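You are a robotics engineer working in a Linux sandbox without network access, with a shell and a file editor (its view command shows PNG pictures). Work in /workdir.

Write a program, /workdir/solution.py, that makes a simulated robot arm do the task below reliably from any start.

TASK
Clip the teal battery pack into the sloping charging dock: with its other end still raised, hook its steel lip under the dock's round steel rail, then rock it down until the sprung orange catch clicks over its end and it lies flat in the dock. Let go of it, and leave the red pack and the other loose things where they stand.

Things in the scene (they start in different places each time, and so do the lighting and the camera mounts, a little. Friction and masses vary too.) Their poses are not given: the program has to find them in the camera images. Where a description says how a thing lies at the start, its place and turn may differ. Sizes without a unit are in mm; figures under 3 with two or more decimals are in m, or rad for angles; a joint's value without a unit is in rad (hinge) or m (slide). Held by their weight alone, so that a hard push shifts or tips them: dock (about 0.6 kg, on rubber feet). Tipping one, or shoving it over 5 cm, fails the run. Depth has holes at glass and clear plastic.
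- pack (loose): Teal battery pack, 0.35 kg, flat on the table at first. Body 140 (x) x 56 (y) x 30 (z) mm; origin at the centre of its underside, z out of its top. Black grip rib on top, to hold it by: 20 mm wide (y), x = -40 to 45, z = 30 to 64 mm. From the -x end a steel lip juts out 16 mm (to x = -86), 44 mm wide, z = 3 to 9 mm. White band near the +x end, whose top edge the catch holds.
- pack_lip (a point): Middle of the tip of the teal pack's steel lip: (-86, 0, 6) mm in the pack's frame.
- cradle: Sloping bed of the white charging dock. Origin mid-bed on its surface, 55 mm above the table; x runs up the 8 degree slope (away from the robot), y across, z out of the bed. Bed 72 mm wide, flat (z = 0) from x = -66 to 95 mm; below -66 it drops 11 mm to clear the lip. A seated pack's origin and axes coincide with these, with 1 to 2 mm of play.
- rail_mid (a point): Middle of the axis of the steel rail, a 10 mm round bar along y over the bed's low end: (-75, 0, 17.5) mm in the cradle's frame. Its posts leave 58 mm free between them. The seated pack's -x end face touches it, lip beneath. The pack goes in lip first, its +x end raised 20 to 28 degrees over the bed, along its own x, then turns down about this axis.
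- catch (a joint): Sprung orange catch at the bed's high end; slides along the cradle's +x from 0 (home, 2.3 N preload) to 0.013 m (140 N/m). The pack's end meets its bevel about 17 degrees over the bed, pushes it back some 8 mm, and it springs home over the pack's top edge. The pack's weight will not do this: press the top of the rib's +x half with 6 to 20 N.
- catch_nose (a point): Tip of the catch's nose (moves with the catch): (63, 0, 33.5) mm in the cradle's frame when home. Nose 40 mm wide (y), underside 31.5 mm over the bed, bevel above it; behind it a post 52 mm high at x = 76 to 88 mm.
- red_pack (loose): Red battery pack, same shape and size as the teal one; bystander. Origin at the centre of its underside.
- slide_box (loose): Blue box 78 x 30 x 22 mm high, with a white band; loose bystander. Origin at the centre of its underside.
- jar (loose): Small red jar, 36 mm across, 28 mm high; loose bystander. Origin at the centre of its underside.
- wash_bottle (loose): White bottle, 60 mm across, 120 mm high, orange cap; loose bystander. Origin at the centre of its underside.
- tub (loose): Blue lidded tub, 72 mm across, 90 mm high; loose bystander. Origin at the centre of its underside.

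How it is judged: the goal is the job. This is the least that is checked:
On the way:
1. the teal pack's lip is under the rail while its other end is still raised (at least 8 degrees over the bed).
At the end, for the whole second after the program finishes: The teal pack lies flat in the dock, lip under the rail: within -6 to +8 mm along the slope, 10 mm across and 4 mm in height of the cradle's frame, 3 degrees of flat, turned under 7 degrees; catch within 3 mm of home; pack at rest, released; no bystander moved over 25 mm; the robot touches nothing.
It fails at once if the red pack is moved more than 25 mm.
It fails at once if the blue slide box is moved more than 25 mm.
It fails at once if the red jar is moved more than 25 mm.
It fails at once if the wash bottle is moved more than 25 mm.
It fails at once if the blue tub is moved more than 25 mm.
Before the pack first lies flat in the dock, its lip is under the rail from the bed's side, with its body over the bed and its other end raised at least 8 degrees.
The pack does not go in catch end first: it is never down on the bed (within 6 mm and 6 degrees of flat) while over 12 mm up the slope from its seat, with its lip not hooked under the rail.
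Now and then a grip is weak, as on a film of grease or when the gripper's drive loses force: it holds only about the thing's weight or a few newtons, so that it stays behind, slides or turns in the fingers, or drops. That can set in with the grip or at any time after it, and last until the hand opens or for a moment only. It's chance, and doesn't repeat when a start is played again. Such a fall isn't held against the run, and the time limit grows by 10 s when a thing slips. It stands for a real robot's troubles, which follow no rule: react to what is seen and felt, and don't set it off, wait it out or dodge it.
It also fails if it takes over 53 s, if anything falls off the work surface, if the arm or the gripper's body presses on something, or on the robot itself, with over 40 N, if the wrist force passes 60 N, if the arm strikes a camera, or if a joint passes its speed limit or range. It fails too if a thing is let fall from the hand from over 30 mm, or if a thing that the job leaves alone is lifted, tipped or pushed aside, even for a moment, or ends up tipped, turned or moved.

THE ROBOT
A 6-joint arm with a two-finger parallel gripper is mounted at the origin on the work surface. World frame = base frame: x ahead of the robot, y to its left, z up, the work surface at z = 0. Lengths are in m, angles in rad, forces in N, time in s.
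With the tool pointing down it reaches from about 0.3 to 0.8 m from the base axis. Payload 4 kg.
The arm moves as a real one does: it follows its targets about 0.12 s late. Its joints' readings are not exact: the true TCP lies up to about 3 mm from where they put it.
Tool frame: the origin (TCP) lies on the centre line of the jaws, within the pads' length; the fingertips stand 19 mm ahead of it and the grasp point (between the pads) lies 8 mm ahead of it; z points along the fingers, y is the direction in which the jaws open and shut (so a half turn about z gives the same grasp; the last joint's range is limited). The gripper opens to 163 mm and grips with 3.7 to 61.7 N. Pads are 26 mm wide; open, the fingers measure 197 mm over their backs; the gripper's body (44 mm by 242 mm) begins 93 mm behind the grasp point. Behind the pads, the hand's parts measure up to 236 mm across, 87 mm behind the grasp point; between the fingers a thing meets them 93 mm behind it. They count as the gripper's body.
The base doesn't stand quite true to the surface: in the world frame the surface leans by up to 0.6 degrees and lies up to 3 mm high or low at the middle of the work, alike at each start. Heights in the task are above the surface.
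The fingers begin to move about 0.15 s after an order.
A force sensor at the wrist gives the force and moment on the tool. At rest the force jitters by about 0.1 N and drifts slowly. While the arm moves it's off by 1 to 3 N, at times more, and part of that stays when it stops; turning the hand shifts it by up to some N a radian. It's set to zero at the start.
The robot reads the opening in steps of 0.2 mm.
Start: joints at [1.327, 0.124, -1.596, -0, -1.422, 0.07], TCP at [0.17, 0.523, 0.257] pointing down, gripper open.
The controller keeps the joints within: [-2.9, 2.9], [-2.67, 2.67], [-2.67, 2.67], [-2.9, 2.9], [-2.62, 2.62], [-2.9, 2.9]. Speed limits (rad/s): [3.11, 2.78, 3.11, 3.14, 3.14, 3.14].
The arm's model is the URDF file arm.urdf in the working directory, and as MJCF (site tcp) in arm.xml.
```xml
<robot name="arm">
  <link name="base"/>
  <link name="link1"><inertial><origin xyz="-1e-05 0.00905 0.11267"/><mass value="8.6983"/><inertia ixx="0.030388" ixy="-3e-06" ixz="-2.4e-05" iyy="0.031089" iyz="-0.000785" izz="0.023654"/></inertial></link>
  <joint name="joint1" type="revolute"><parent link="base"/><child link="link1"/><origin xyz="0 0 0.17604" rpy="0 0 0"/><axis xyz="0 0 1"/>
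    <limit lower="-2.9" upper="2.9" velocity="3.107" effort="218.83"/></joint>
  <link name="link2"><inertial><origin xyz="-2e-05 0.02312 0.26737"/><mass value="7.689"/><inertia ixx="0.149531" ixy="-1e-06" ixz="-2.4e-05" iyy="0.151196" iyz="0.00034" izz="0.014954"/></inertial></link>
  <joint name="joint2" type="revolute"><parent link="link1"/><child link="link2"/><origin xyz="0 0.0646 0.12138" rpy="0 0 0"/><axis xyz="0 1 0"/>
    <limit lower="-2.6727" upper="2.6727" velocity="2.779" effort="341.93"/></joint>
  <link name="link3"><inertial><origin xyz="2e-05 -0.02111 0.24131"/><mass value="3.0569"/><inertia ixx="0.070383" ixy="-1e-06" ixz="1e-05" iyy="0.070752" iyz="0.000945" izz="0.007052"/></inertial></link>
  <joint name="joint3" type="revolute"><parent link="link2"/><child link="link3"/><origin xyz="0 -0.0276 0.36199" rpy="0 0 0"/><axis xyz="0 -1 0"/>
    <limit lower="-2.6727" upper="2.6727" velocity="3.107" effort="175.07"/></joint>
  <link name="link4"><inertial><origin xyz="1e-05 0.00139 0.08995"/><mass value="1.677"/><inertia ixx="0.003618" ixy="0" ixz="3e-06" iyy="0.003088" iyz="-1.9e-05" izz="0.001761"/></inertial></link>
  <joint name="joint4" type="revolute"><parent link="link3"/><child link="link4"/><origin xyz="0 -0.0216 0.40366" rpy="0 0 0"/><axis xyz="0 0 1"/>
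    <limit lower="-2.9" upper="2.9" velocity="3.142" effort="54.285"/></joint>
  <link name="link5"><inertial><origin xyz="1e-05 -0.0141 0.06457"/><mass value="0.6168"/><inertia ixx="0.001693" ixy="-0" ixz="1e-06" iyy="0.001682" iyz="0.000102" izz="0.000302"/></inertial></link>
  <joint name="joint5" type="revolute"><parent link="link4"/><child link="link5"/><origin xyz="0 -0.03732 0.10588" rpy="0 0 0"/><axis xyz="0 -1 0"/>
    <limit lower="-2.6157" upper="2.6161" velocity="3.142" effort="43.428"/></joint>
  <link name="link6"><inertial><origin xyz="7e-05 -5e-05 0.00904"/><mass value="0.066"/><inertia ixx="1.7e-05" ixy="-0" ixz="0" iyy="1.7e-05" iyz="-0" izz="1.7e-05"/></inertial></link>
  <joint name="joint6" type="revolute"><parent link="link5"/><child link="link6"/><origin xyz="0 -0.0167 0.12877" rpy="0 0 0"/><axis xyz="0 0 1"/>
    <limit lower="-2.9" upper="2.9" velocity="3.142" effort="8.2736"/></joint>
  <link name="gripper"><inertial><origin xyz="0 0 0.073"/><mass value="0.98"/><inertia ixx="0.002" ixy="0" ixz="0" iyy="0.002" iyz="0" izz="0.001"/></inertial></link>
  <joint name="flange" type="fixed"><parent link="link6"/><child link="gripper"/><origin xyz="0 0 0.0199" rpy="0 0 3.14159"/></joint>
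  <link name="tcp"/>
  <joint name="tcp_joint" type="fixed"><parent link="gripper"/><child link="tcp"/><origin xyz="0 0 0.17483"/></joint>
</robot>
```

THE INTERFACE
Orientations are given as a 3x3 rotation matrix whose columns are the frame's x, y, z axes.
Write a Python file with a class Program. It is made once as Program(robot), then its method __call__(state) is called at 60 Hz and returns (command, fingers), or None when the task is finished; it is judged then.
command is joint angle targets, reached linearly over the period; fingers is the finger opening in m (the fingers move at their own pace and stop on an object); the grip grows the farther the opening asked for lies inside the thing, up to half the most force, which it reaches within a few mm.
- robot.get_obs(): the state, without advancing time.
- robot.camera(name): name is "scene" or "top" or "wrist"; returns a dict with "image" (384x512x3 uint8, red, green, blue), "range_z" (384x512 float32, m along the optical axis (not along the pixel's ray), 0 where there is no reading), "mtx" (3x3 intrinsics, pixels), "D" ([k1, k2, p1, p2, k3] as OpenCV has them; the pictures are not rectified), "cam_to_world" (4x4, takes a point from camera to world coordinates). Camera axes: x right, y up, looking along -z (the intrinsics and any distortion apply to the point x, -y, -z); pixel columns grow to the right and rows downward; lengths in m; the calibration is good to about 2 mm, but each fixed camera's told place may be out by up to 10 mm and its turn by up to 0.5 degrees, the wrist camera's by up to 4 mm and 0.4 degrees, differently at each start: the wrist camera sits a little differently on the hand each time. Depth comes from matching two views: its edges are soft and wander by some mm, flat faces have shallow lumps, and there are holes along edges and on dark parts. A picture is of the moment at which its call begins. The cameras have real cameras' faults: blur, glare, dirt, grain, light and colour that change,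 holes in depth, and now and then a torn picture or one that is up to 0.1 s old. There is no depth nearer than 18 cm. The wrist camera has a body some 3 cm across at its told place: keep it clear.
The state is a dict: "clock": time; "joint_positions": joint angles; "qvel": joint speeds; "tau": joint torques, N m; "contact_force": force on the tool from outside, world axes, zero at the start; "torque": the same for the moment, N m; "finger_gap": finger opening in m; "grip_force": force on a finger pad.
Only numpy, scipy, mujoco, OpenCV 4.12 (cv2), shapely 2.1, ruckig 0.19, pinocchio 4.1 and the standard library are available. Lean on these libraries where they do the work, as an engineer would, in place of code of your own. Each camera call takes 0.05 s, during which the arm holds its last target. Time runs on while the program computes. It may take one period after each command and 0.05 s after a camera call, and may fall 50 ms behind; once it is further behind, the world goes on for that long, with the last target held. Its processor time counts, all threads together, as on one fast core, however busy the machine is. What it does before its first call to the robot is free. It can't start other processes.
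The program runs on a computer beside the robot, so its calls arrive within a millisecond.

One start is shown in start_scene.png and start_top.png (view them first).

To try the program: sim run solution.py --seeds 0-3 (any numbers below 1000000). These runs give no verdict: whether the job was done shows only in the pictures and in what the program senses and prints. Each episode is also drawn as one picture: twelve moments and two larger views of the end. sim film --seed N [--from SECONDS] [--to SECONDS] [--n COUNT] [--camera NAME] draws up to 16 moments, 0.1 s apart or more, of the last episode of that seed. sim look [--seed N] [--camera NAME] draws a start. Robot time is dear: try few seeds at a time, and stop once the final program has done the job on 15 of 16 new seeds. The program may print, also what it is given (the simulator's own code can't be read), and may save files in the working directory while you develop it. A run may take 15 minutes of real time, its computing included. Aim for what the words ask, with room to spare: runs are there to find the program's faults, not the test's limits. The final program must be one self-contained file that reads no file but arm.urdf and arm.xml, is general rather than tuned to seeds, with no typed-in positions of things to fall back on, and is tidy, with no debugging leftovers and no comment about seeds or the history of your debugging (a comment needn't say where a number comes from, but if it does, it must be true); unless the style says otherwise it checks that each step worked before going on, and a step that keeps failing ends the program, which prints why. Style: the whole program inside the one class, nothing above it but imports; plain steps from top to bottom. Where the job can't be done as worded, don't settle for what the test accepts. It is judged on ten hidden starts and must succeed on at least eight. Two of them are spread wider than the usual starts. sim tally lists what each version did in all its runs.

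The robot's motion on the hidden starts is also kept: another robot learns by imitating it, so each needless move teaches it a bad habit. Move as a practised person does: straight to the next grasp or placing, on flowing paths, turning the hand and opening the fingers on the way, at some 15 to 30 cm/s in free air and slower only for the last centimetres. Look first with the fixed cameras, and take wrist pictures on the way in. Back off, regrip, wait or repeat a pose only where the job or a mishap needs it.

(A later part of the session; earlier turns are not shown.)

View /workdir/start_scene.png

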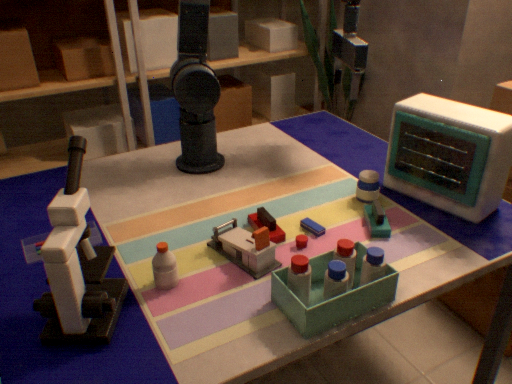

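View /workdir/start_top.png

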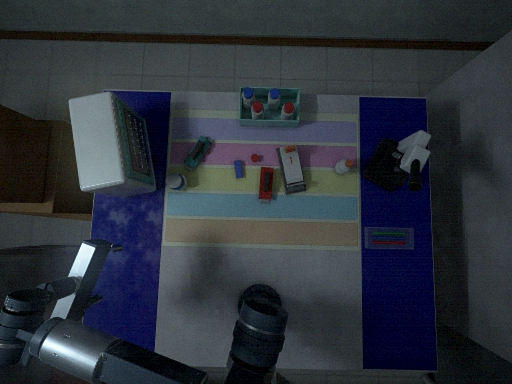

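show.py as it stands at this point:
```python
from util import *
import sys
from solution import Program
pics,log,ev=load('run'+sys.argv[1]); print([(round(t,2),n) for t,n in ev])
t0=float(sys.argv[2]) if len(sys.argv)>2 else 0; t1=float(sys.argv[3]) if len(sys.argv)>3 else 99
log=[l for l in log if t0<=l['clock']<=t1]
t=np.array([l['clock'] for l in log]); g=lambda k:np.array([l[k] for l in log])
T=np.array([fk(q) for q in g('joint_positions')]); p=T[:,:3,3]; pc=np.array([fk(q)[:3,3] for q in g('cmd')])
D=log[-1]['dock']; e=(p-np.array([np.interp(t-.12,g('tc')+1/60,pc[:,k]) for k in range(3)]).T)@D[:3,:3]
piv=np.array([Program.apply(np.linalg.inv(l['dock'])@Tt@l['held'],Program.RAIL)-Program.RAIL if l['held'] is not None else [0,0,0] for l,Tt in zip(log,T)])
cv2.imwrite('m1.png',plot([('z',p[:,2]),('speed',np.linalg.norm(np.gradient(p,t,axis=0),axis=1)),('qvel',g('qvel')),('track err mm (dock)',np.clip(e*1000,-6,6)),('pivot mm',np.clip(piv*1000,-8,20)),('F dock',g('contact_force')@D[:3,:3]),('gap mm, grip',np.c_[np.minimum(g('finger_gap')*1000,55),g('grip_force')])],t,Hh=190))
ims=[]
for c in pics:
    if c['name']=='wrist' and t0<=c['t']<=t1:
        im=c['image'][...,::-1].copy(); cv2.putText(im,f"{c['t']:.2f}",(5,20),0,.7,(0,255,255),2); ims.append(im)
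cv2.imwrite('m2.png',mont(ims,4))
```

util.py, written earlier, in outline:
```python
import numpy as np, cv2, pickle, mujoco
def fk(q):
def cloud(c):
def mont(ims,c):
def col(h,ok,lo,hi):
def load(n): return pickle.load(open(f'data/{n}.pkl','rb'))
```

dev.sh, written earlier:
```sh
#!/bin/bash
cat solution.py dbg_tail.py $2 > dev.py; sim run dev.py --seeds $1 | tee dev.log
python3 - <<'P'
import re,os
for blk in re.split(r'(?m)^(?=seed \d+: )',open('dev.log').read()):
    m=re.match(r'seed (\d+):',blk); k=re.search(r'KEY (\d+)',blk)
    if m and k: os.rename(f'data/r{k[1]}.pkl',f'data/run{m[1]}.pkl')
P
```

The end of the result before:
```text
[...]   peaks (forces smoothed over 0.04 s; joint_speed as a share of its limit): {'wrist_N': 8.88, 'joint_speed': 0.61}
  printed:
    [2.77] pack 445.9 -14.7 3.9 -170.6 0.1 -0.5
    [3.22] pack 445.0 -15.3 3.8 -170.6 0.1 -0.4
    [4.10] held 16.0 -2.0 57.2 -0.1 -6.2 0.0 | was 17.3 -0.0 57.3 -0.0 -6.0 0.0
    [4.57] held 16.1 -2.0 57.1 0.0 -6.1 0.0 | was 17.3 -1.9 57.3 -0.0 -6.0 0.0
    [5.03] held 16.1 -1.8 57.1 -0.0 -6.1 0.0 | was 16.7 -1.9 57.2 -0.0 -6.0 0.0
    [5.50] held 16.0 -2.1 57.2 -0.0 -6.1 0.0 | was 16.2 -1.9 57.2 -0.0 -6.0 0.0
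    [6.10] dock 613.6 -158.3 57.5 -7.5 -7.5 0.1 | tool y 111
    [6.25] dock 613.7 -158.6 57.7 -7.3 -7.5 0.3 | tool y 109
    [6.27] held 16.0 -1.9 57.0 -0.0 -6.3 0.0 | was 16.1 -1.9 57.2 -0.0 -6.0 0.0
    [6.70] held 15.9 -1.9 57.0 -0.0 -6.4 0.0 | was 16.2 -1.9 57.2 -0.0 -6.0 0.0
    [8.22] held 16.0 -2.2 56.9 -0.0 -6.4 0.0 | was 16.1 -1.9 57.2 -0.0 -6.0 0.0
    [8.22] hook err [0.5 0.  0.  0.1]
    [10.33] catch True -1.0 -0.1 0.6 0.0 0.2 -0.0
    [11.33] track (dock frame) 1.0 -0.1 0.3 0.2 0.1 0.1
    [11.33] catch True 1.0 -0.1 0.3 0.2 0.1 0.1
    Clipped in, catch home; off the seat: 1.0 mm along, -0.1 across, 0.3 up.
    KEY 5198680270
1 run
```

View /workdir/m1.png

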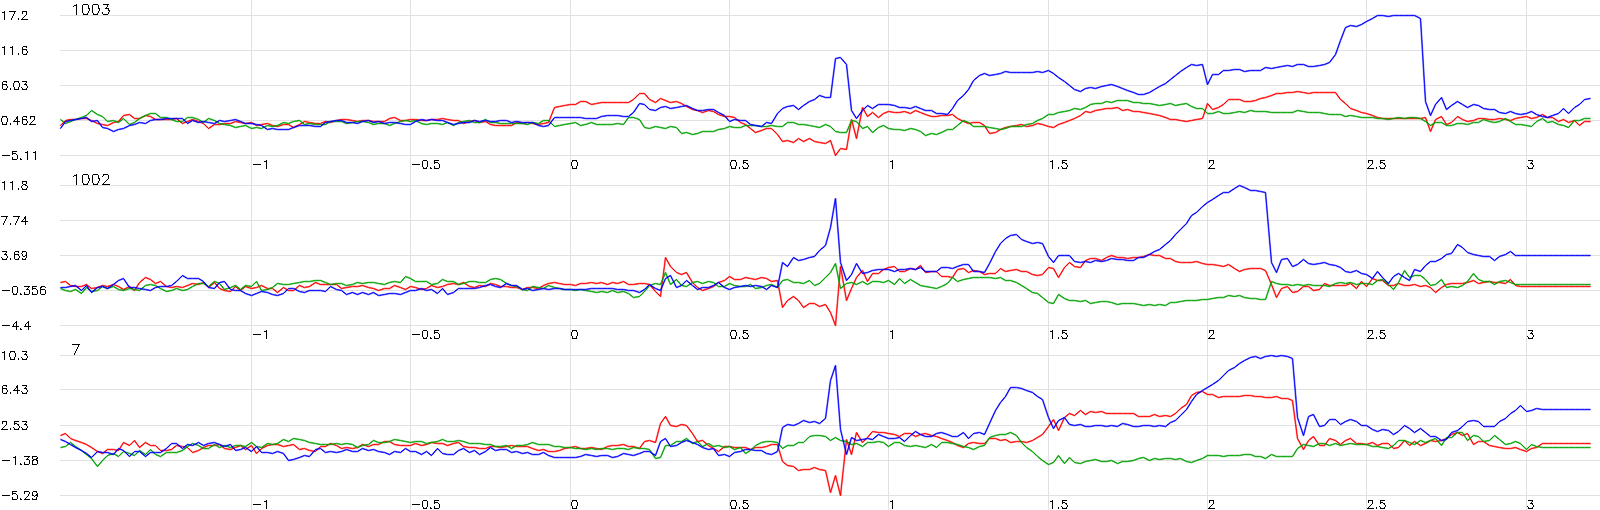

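```bash
cd /workdir; md5sum solution.py; sim run solution.py --seeds 2000-2007 | tee f1.log | grep -v -e printed -e drawn
```

```text
002737aeda56d712fe1ee5f647d58587  solution.py
seed 2000: ran (14.03 s, 0.15 s of it while the program computed)
  peaks (forces smoothed over 0.04 s; joint_speed as a share of its limit): {'wrist_N': 14.19, 'joint_speed': 0.62}
    6.1 s: the pack has shifted a little in the fingers
    Clipped in, catch home; off the seat: -0.8 mm along, 0.0 across, -0.1 up.
seed 2001: ran (12.72 s, 0.16 s of it while the program computed)
  peaks (forces smoothed over 0.04 s; joint_speed as a share of its limit): {'wrist_N': 14.84, 'joint_speed': 0.65}
    5.0 s: the pack has shifted a little in the fingers
    Clipped in, catch home; off the seat: -0.7 mm along, 0.6 across, 0.3 up.
seed 2002: ran (14.47 s, 0.14 s of it while the program computed)
  peaks (forces smoothed over 0.04 s; joint_speed as a share of its limit): {'wrist_N': 10.04, 'joint_speed': 0.41}
    Clipped in, catch home; off the seat: -0.9 mm along, -0.1 across, -0.2 up.
seed 2003: ran (13.78 s, 0.15 s of it while the program computed)
  peaks (forces smoothed over 0.04 s; joint_speed as a share of its limit): {'wrist_N': 13.11, 'joint_speed': 0.42}
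    Clipped in, catch home; off the seat: 0.5 mm along, 0.1 across, -0.2 up.
seed 2004: ran (13.27 s, 0.15 s of it while the program computed)
  peaks (forces smoothed over 0.04 s; joint_speed as a share of its limit): {'wrist_N': 10.03, 'joint_speed': 0.43}
    Clipped in, catch home; off the seat: -0.3 mm along, 0.1 across, -0.2 up.
seed 2005: ran (13.04 s, 0.14 s of it while the program computed)
  peaks (forces smoothed over 0.04 s; joint_speed as a share of its limit): {'wrist_N': 9.66, 'joint_speed': 0.42}
    Clipped in, catch home; off the seat: 1.1 mm along, 0.0 across, 0.0 up.
seed 2006: ran (14.1 s, 0.15 s of it while the program computed)
  peaks (forces smoothed over 0.04 s; joint_speed as a share of its limit): {'wrist_N': 6.03, 'joint_speed': 0.37}
    Clipped in, catch home; off the seat: 0.2 mm along, 0.3 across, -0.2 up.
seed 2007: ran (12.86 s, 0.14 s of it while the program computed)
  peaks (forces smoothed over 0.04 s; joint_speed as a share of its limit): {'wrist_N': 12.11, 'joint_speed': 0.67}
    5.2 s: the pack has shifted a little in the fingers
    Clipped in, catch home; off the seat: -2.4 mm along, 0.5 across, 0.6 up.
8 run
```

```bash
cd /workdir; ./dev.sh 2007 | grep -v -e gap -e drawn; ./dev.sh 2001 | grep -v -e gap -e drawn;  python3 show.py 2007
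```

View /workdir/m2.png

```text
seed 2007: ran (13.32 s, 0.12 s of it while the program computed)
  peaks (forces smoothed over 0.04 s; joint_speed as a share of its limit): {'wrist_N': 12.32, 'joint_speed': 0.65}
  printed:
    [3.35] pack 560.5 -129.9 -0.7 -160.3 -0.1 -0.6
    [3.80] pack 560.8 -130.2 -0.4 -160.4 -0.1 -0.6
    [4.67] held 19.1 1.3 56.7 0.0 -6.4 0.0 | was 17.7 -0.0 57.2 -0.0 -6.0 0.0
    [5.13] held 17.3 1.4 56.8 0.1 -6.4 0.0 | was 17.7 1.3 57.2 -0.0 -6.0 0.0
    [5.62] held 17.4 1.4 56.8 0.0 -6.4 0.0 | was 17.6 1.4 57.2 -0.0 -6.0 0.0
    [6.08] held 17.4 1.5 56.8 0.0 -6.2 0.0 | was 17.6 1.4 57.2 -0.0 -6.0 0.0
    [6.57] held 17.3 1.4 56.6 0.0 -6.6 0.0 | was 17.5 1.5 57.2 -0.0 -6.0 0.0
    [6.93] dock 515.1 99.7 55.5 4.7 -7.8 -0.2 | tool y -117
    [7.08] dock 515.5 99.6 55.4 4.7 -7.8 -0.1 | tool y -110
    [7.10] held 17.4 1.5 56.8 0.0 -6.2 0.0 | was 17.6 1.4 57.2 -0.0 -6.0 0.0
    [7.53] held 17.2 1.4 56.8 0.0 -6.3 0.0 | was 17.5 1.5 57.2 -0.0 -6.0 0.0
    [9.02] held 17.4 1.5 56.7 0.0 -6.5 0.0 | was 17.5 1.4 57.2 -0.0 -6.0 0.0
    [9.02] hook err [ 0.9 -0.   0.1  0.5]
    [11.02] catch True -1.4 0.1 0.7 0.0 0.2 0.0
    [12.02] track (dock frame) 0.1 0.1 0.7 0.2 -0.0 0.3
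    [12.02] catch True 0.1 0.1 0.7 0.2 -0.0 0.3
    Clipped in, catch home; off the seat: 0.1 mm along, 0.1 across, 0.7 up.
    KEY 5264143160
1 run
seed 2001: ran (12.43 s, 0.12 s of it while the program computed)
  peaks (forces smoothed over 0.04 s; joint_speed as a share of its limit): {'wrist_N': 10.54, 'joint_speed': 0.62}
  printed:
    [2.63] pack 549.6 76.8 2.3 119.3 -0.3 0.1
    [3.08] pack 550.0 76.1 2.2 119.2 -0.3 0.2
    [3.95] held 19.7 -3.8 57.0 -0.1 -6.1 0.0 | was 17.9 -0.0 57.1 -0.0 -6.0 0.0
    [4.43] held 19.4 -3.8 56.8 -0.0 -6.4 -0.0 | was 17.9 -3.7 57.1 -0.0 -6.0 0.0
    [4.90] held 19.8 -3.8 56.9 -0.1 -6.2 -0.0 | was 18.8 -3.8 57.2 -0.0 -6.0 0.0
    [5.38] held 17.7 -3.8 57.0 -0.0 -6.0 -0.0 | was 19.6 -3.8 57.3 -0.0 -6.0 0.0
    [5.75] dock 553.2 241.3 57.9 13.2 -7.7 0.4 | tool y -114
    [5.90] dock 553.4 241.8 57.8 13.2 -7.7 0.3 | tool y -109
    [5.92] held 20.0 -3.8 57.0 -0.1 -6.1 -0.0 | was 18.8 -3.8 57.2 -0.0 -6.0 0.0
    [6.33] held 20.1 -3.9 57.0 -0.0 -6.1 -0.0 | was 19.6 -3.8 57.3 -0.0 -6.0 0.0
    [7.95] held 17.8 -3.8 56.8 -0.0 -6.3 -0.0 | was 19.8 -3.8 57.3 -0.0 -6.0 0.0
    [7.95] hook err [ 0.5 -0.   0.   0.1]
    [10.13] catch True -2.5 -0.1 -0.1 0.0 0.3 -0.0
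    [11.13] track (dock frame) 0.5 0.3 0.1 -0.0 0.1 0.1
    [11.13] catch True 0.5 0.3 0.1 -0.0 0.1 0.1
    Clipped in, catch home; off the seat: 0.5 mm along, 0.3 across, 0.1 up.
    KEY 5276168170
1 run
[(0.32, 'pick'), (4.67, 'carry'), (7.47, 'hook'), (9.02, 'rock'), (11.02, 'release'), (11.95, 'inspect')]
```

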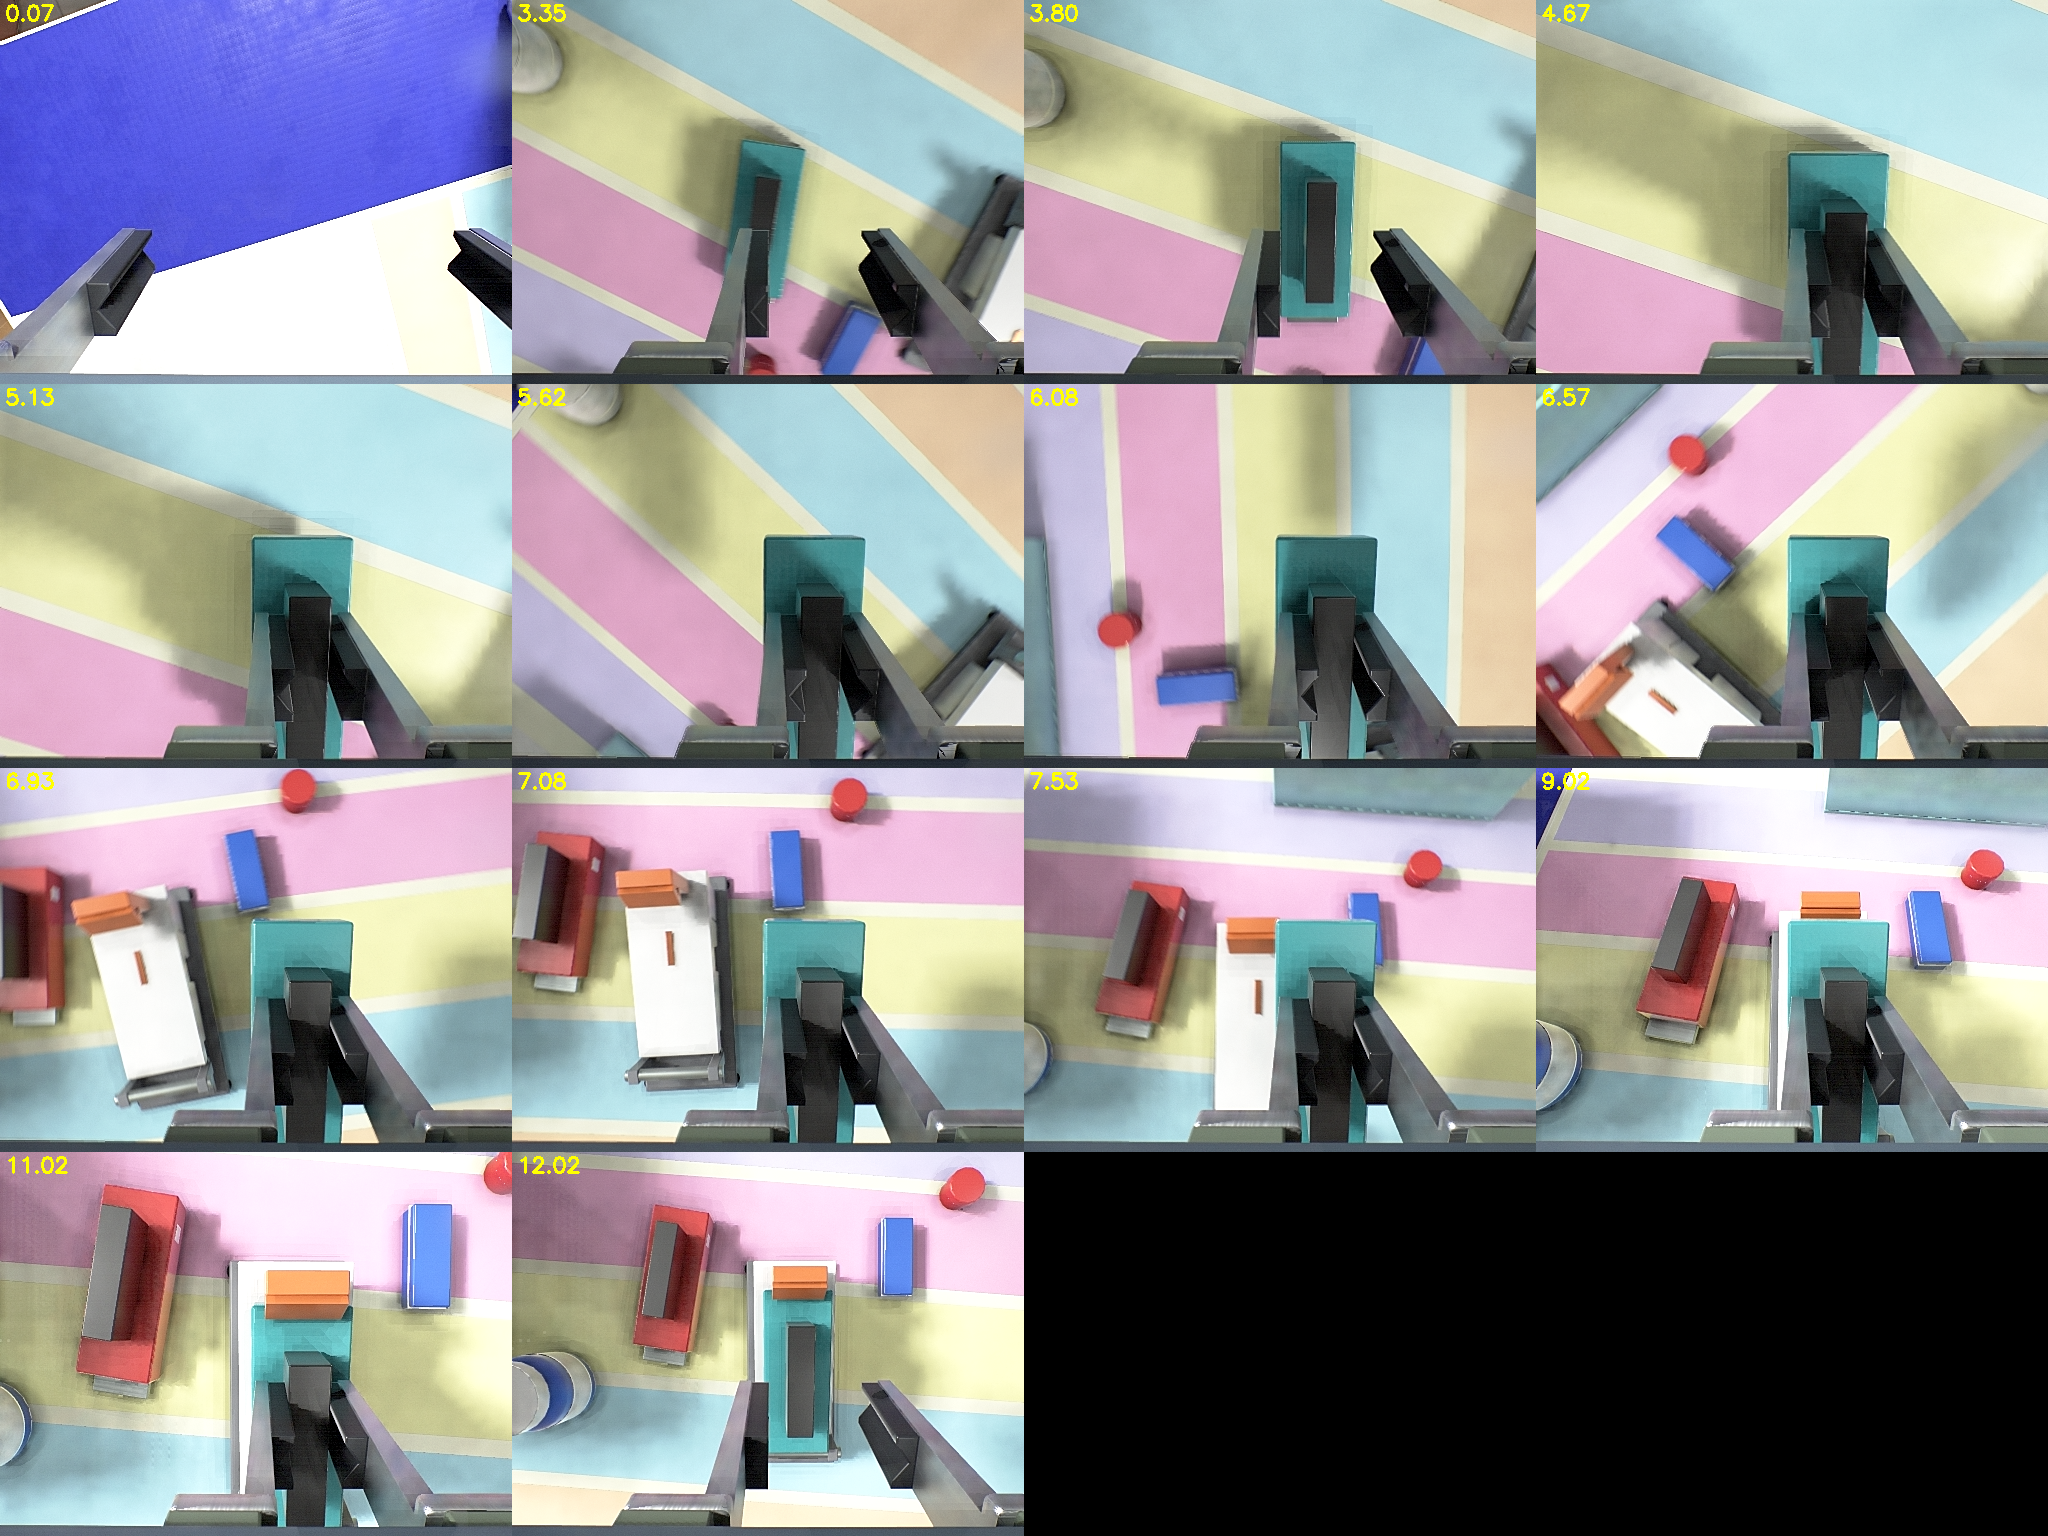

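```bash
cd /workdir; sim film --seed 2000 --from 5.4 --to 6.5 --n 12 --camera wrist; md5sum solution.py; sim run solution.py --seeds 2008-2015 | tee f2.log | grep -v -e printed -e drawn; ls pics | grep part
```

```text
picture: /workdir/pics/part_1_2000.png
002737aeda56d712fe1ee5f647d58587  solution.py
seed 2008: ran (12.03 s, 0.15 s of it while the program computed)
  peaks (forces smoothed over 0.04 s; joint_speed as a share of its limit): {'wrist_N': 15.03, 'joint_speed': 0.33}
    Clipped in, catch home; off the seat: 0.3 mm along, 0.3 across, 0.1 up.
seed 2009: ran (11.55 s, 0.17 s of it while the program computed)
  peaks (forces smoothed over 0.04 s; joint_speed as a share of its limit): {'wrist_N': 10.86, 'joint_speed': 0.44}
    Clipped in, catch home; off the seat: -0.5 mm along, -0.1 across, 0.6 up.
seed 2010: ran (14.02 s, 0.15 s of it while the program computed)
  peaks (forces smoothed over 0.04 s; joint_speed as a share of its limit): {'wrist_N': 9.83, 'joint_speed': 0.68}
    Clipped in, catch home; off the seat: 0.6 mm along, 0.3 across, -0.4 up.
seed 2011: ran (12.28 s, 0.15 s of it while the program computed)
  peaks (forces smoothed over 0.04 s; joint_speed as a share of its limit): {'wrist_N': 9.27, 'joint_speed': 0.47}
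    Clipped in, catch home; off the seat: -0.5 mm along, -0.3 across, 0.0 up.
seed 2012: ran (12.39 s, 0.11 s of it while the program computed)
  peaks (forces smoothed over 0.04 s; joint_speed as a share of its limit): {'wrist_N': 10.09, 'joint_speed': 0.49}
    Clipped in, catch home; off the seat: 0.6 mm along, 1.5 across, 1.0 up.
seed 2013: ran (13.18 s, 0.13 s of it while the program computed)
  peaks (forces smoothed over 0.04 s; joint_speed as a share of its limit): {'wrist_N': 8.88, 'joint_speed': 0.76}
    Clipped in, catch home; off the seat: -1.0 mm along, -0.7 across, -0.4 up.
seed 2014: ran (12.22 s, 0.15 s of it while the program computed)
  peaks (forces smoothed over 0.04 s; joint_speed as a share of its limit): {'wrist_N': 8.88, 'joint_speed': 0.38}
    Clipped in, catch home; off the seat: -1.0 mm along, -0.3 across, 0.1 up.
seed 2015: ran (13.42 s, 0.14 s of it while the program computed)
  peaks (forces smoothed over 0.04 s; joint_speed as a share of its limit): {'wrist_N': 5.97, 'joint_speed': 0.27}
    Clipped in, catch home; off the seat: -0.3 mm along, -0.1 across, -0.4 up.
8 run
part_0_14.png
part_1_2000.png
```

```bash
cd /workdir; python3 - <<'E'
from util import *
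import re
fs=re.findall(r'picture: (\S+)',open('f1.log').read()+open('f2.log').read())
I=[cv2.imread(f) for f in fs]
cv2.imwrite('a1.png',mont([cv2.resize(i[675:,:600],(480,360)) for i in I],4))
def crop(i): return cv2.resize(i[60:200,40:260],(330,210),interpolation=cv2.INTER_CUBIC)
cv2.imwrite('a2.png',mont([np.hstack([crop(i[:225,:300]),crop(i[450:675,900:])]) for i in I],3))
E
sim tally solution.py | tail -30
```

View /workdir/a1.png

View /workdir/a2.png

View /workdir/pics/part_1_2000.png

```text
versions 1-9: 41 runs
version 10, dev.py: 1 runs, on seeds 20; peak wrist force 18 N, highest fall 0 mm, largest shift of a thing to be left alone 0 mm
version 11, dev.py: 1 runs, on seeds 18; peak wrist force 18 N, highest fall 18 mm, largest shift of a thing to be left alone 0 mm
version 12, dev.py: 1 runs, on seeds 19; peak wrist force 28 N, highest fall 3 mm, largest shift of a thing to be left alone 0 mm
version 13, dev.py: 1 runs, on seeds 7; peak wrist force 15 N, highest fall 0 mm, largest shift of a thing to be left alone 0 mm
version 14, dev.py: 1 runs, on seeds 5; peak wrist force 10 N, highest fall 0 mm, largest shift of a thing to be left alone 0 mm
version 15, dev.py: 1 runs, on seeds 21; peak wrist force 11 N, highest fall 0 mm, largest shift of a thing to be left alone 0 mm
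version 16, dev.py: 1 runs, on seeds 22; peak wrist force 16 N, highest fall 86 mm, largest shift of a thing to be left alone 0 mm
version 17, solution.py: 8 runs, on seeds 1000-1007; peak wrist force 23 N, highest fall 0 mm, largest shift of a thing to be left alone 0 mm
version 18, dev.py: 1 runs, on seeds 1003; peak wrist force 24 N, highest fall 0 mm, largest shift of a thing to be left alone 0 mm
version 19, dev.py: 3 runs, on seeds 15,1001,1003; peak wrist force 16 N, highest fall 0 mm, largest shift of a thing to be left alone 0 mm
version 20, dev.py: 5 runs, on seeds 7,1002-1003,2001,2007; peak wrist force 14 N, highest fall 0 mm, largest shift of a thing to be left alone 0 mm
version 21, solution.py as it stands: 16 runs, on seeds 2000-2015; peak wrist force 15 N, highest fall 0 mm, largest shift of a thing to be left alone 0 mm
```

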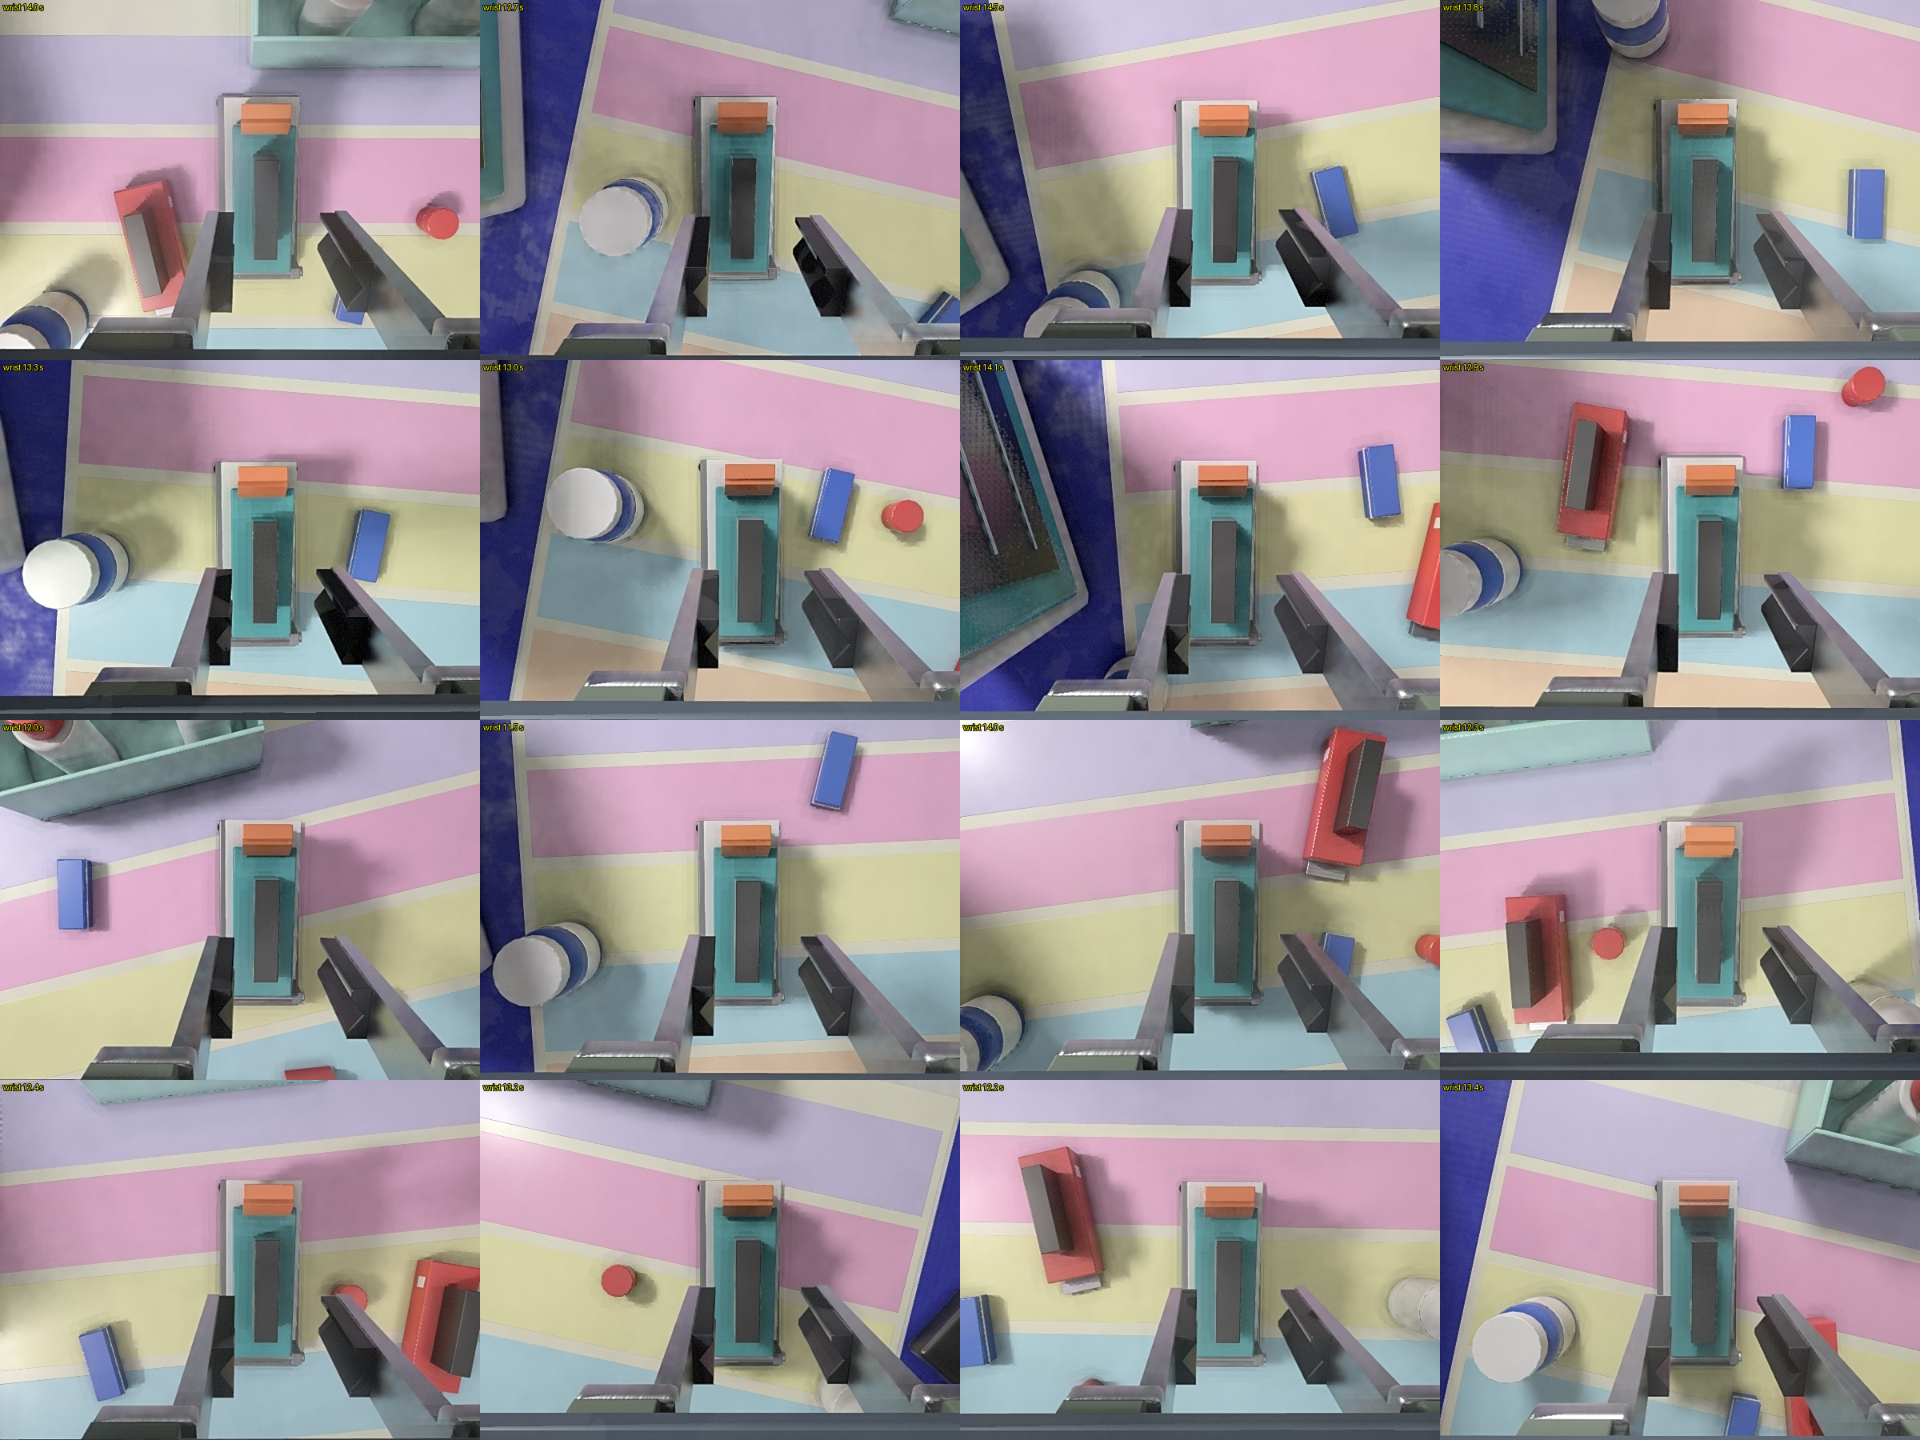

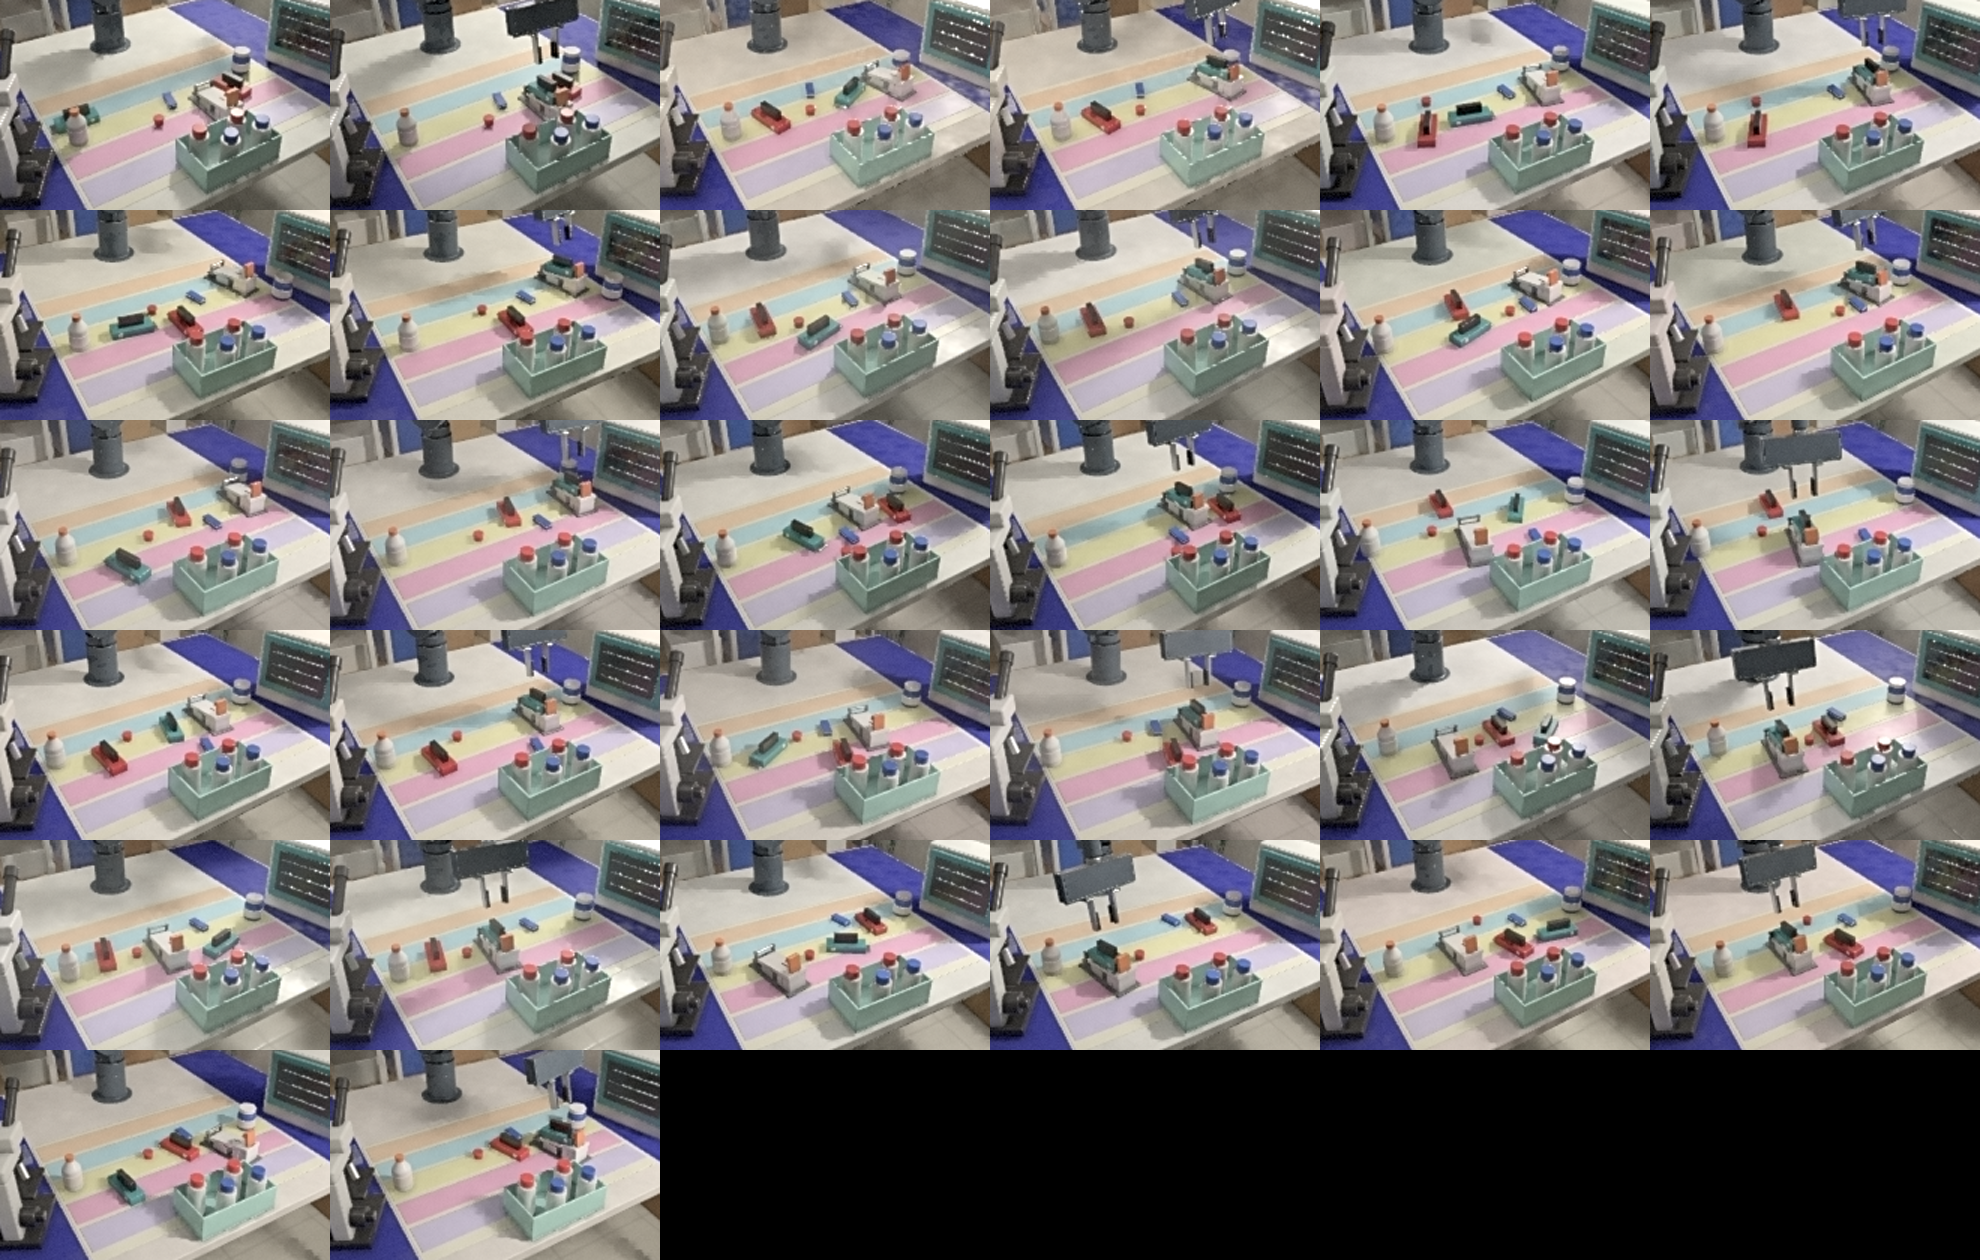

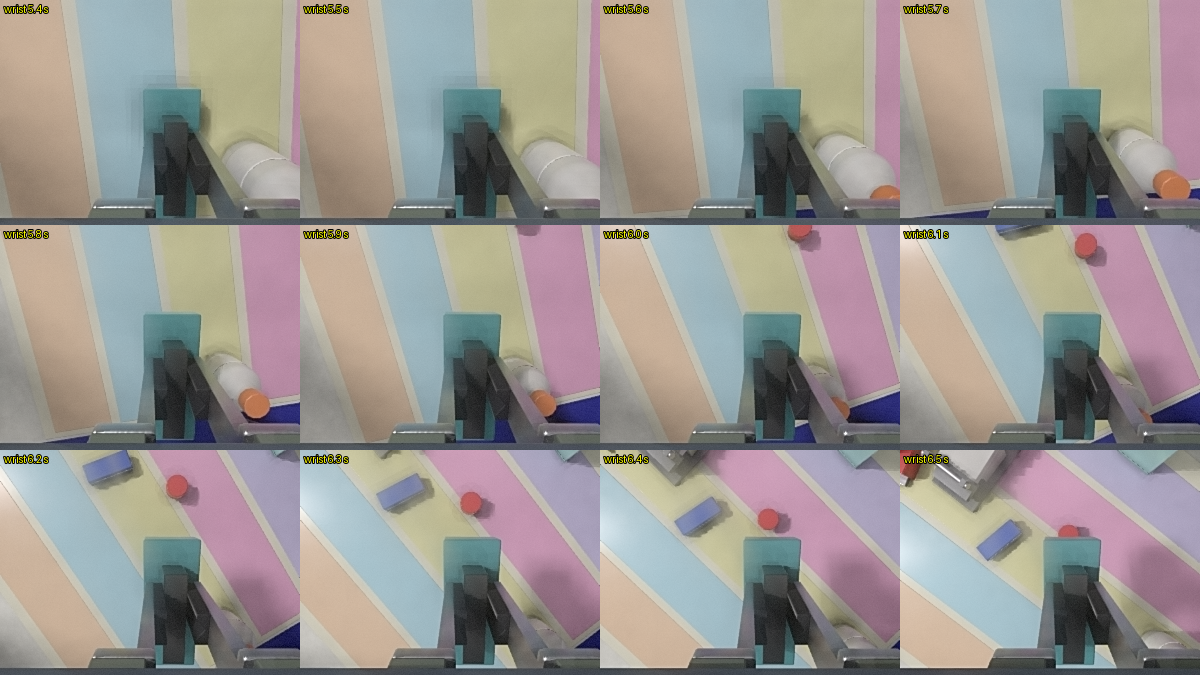

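```bash
cd /workdir; mkdir -p scratch; for f in *.py *.sh *.log a?.png b?.png m?.png data; do [ "$f" != solution.py ] && mv "$f" scratch/; done; rm -rf __pycache__; md5sum solution.py; ls; grep -n -i -e seed -e debug -e pickle -e 'open(' solution.py
```

```text
002737aeda56d712fe1ee5f647d58587  solution.py
arm.urdf
arm.xml
pics
scratch
solution.py
start_scene.png
start_top.png
```

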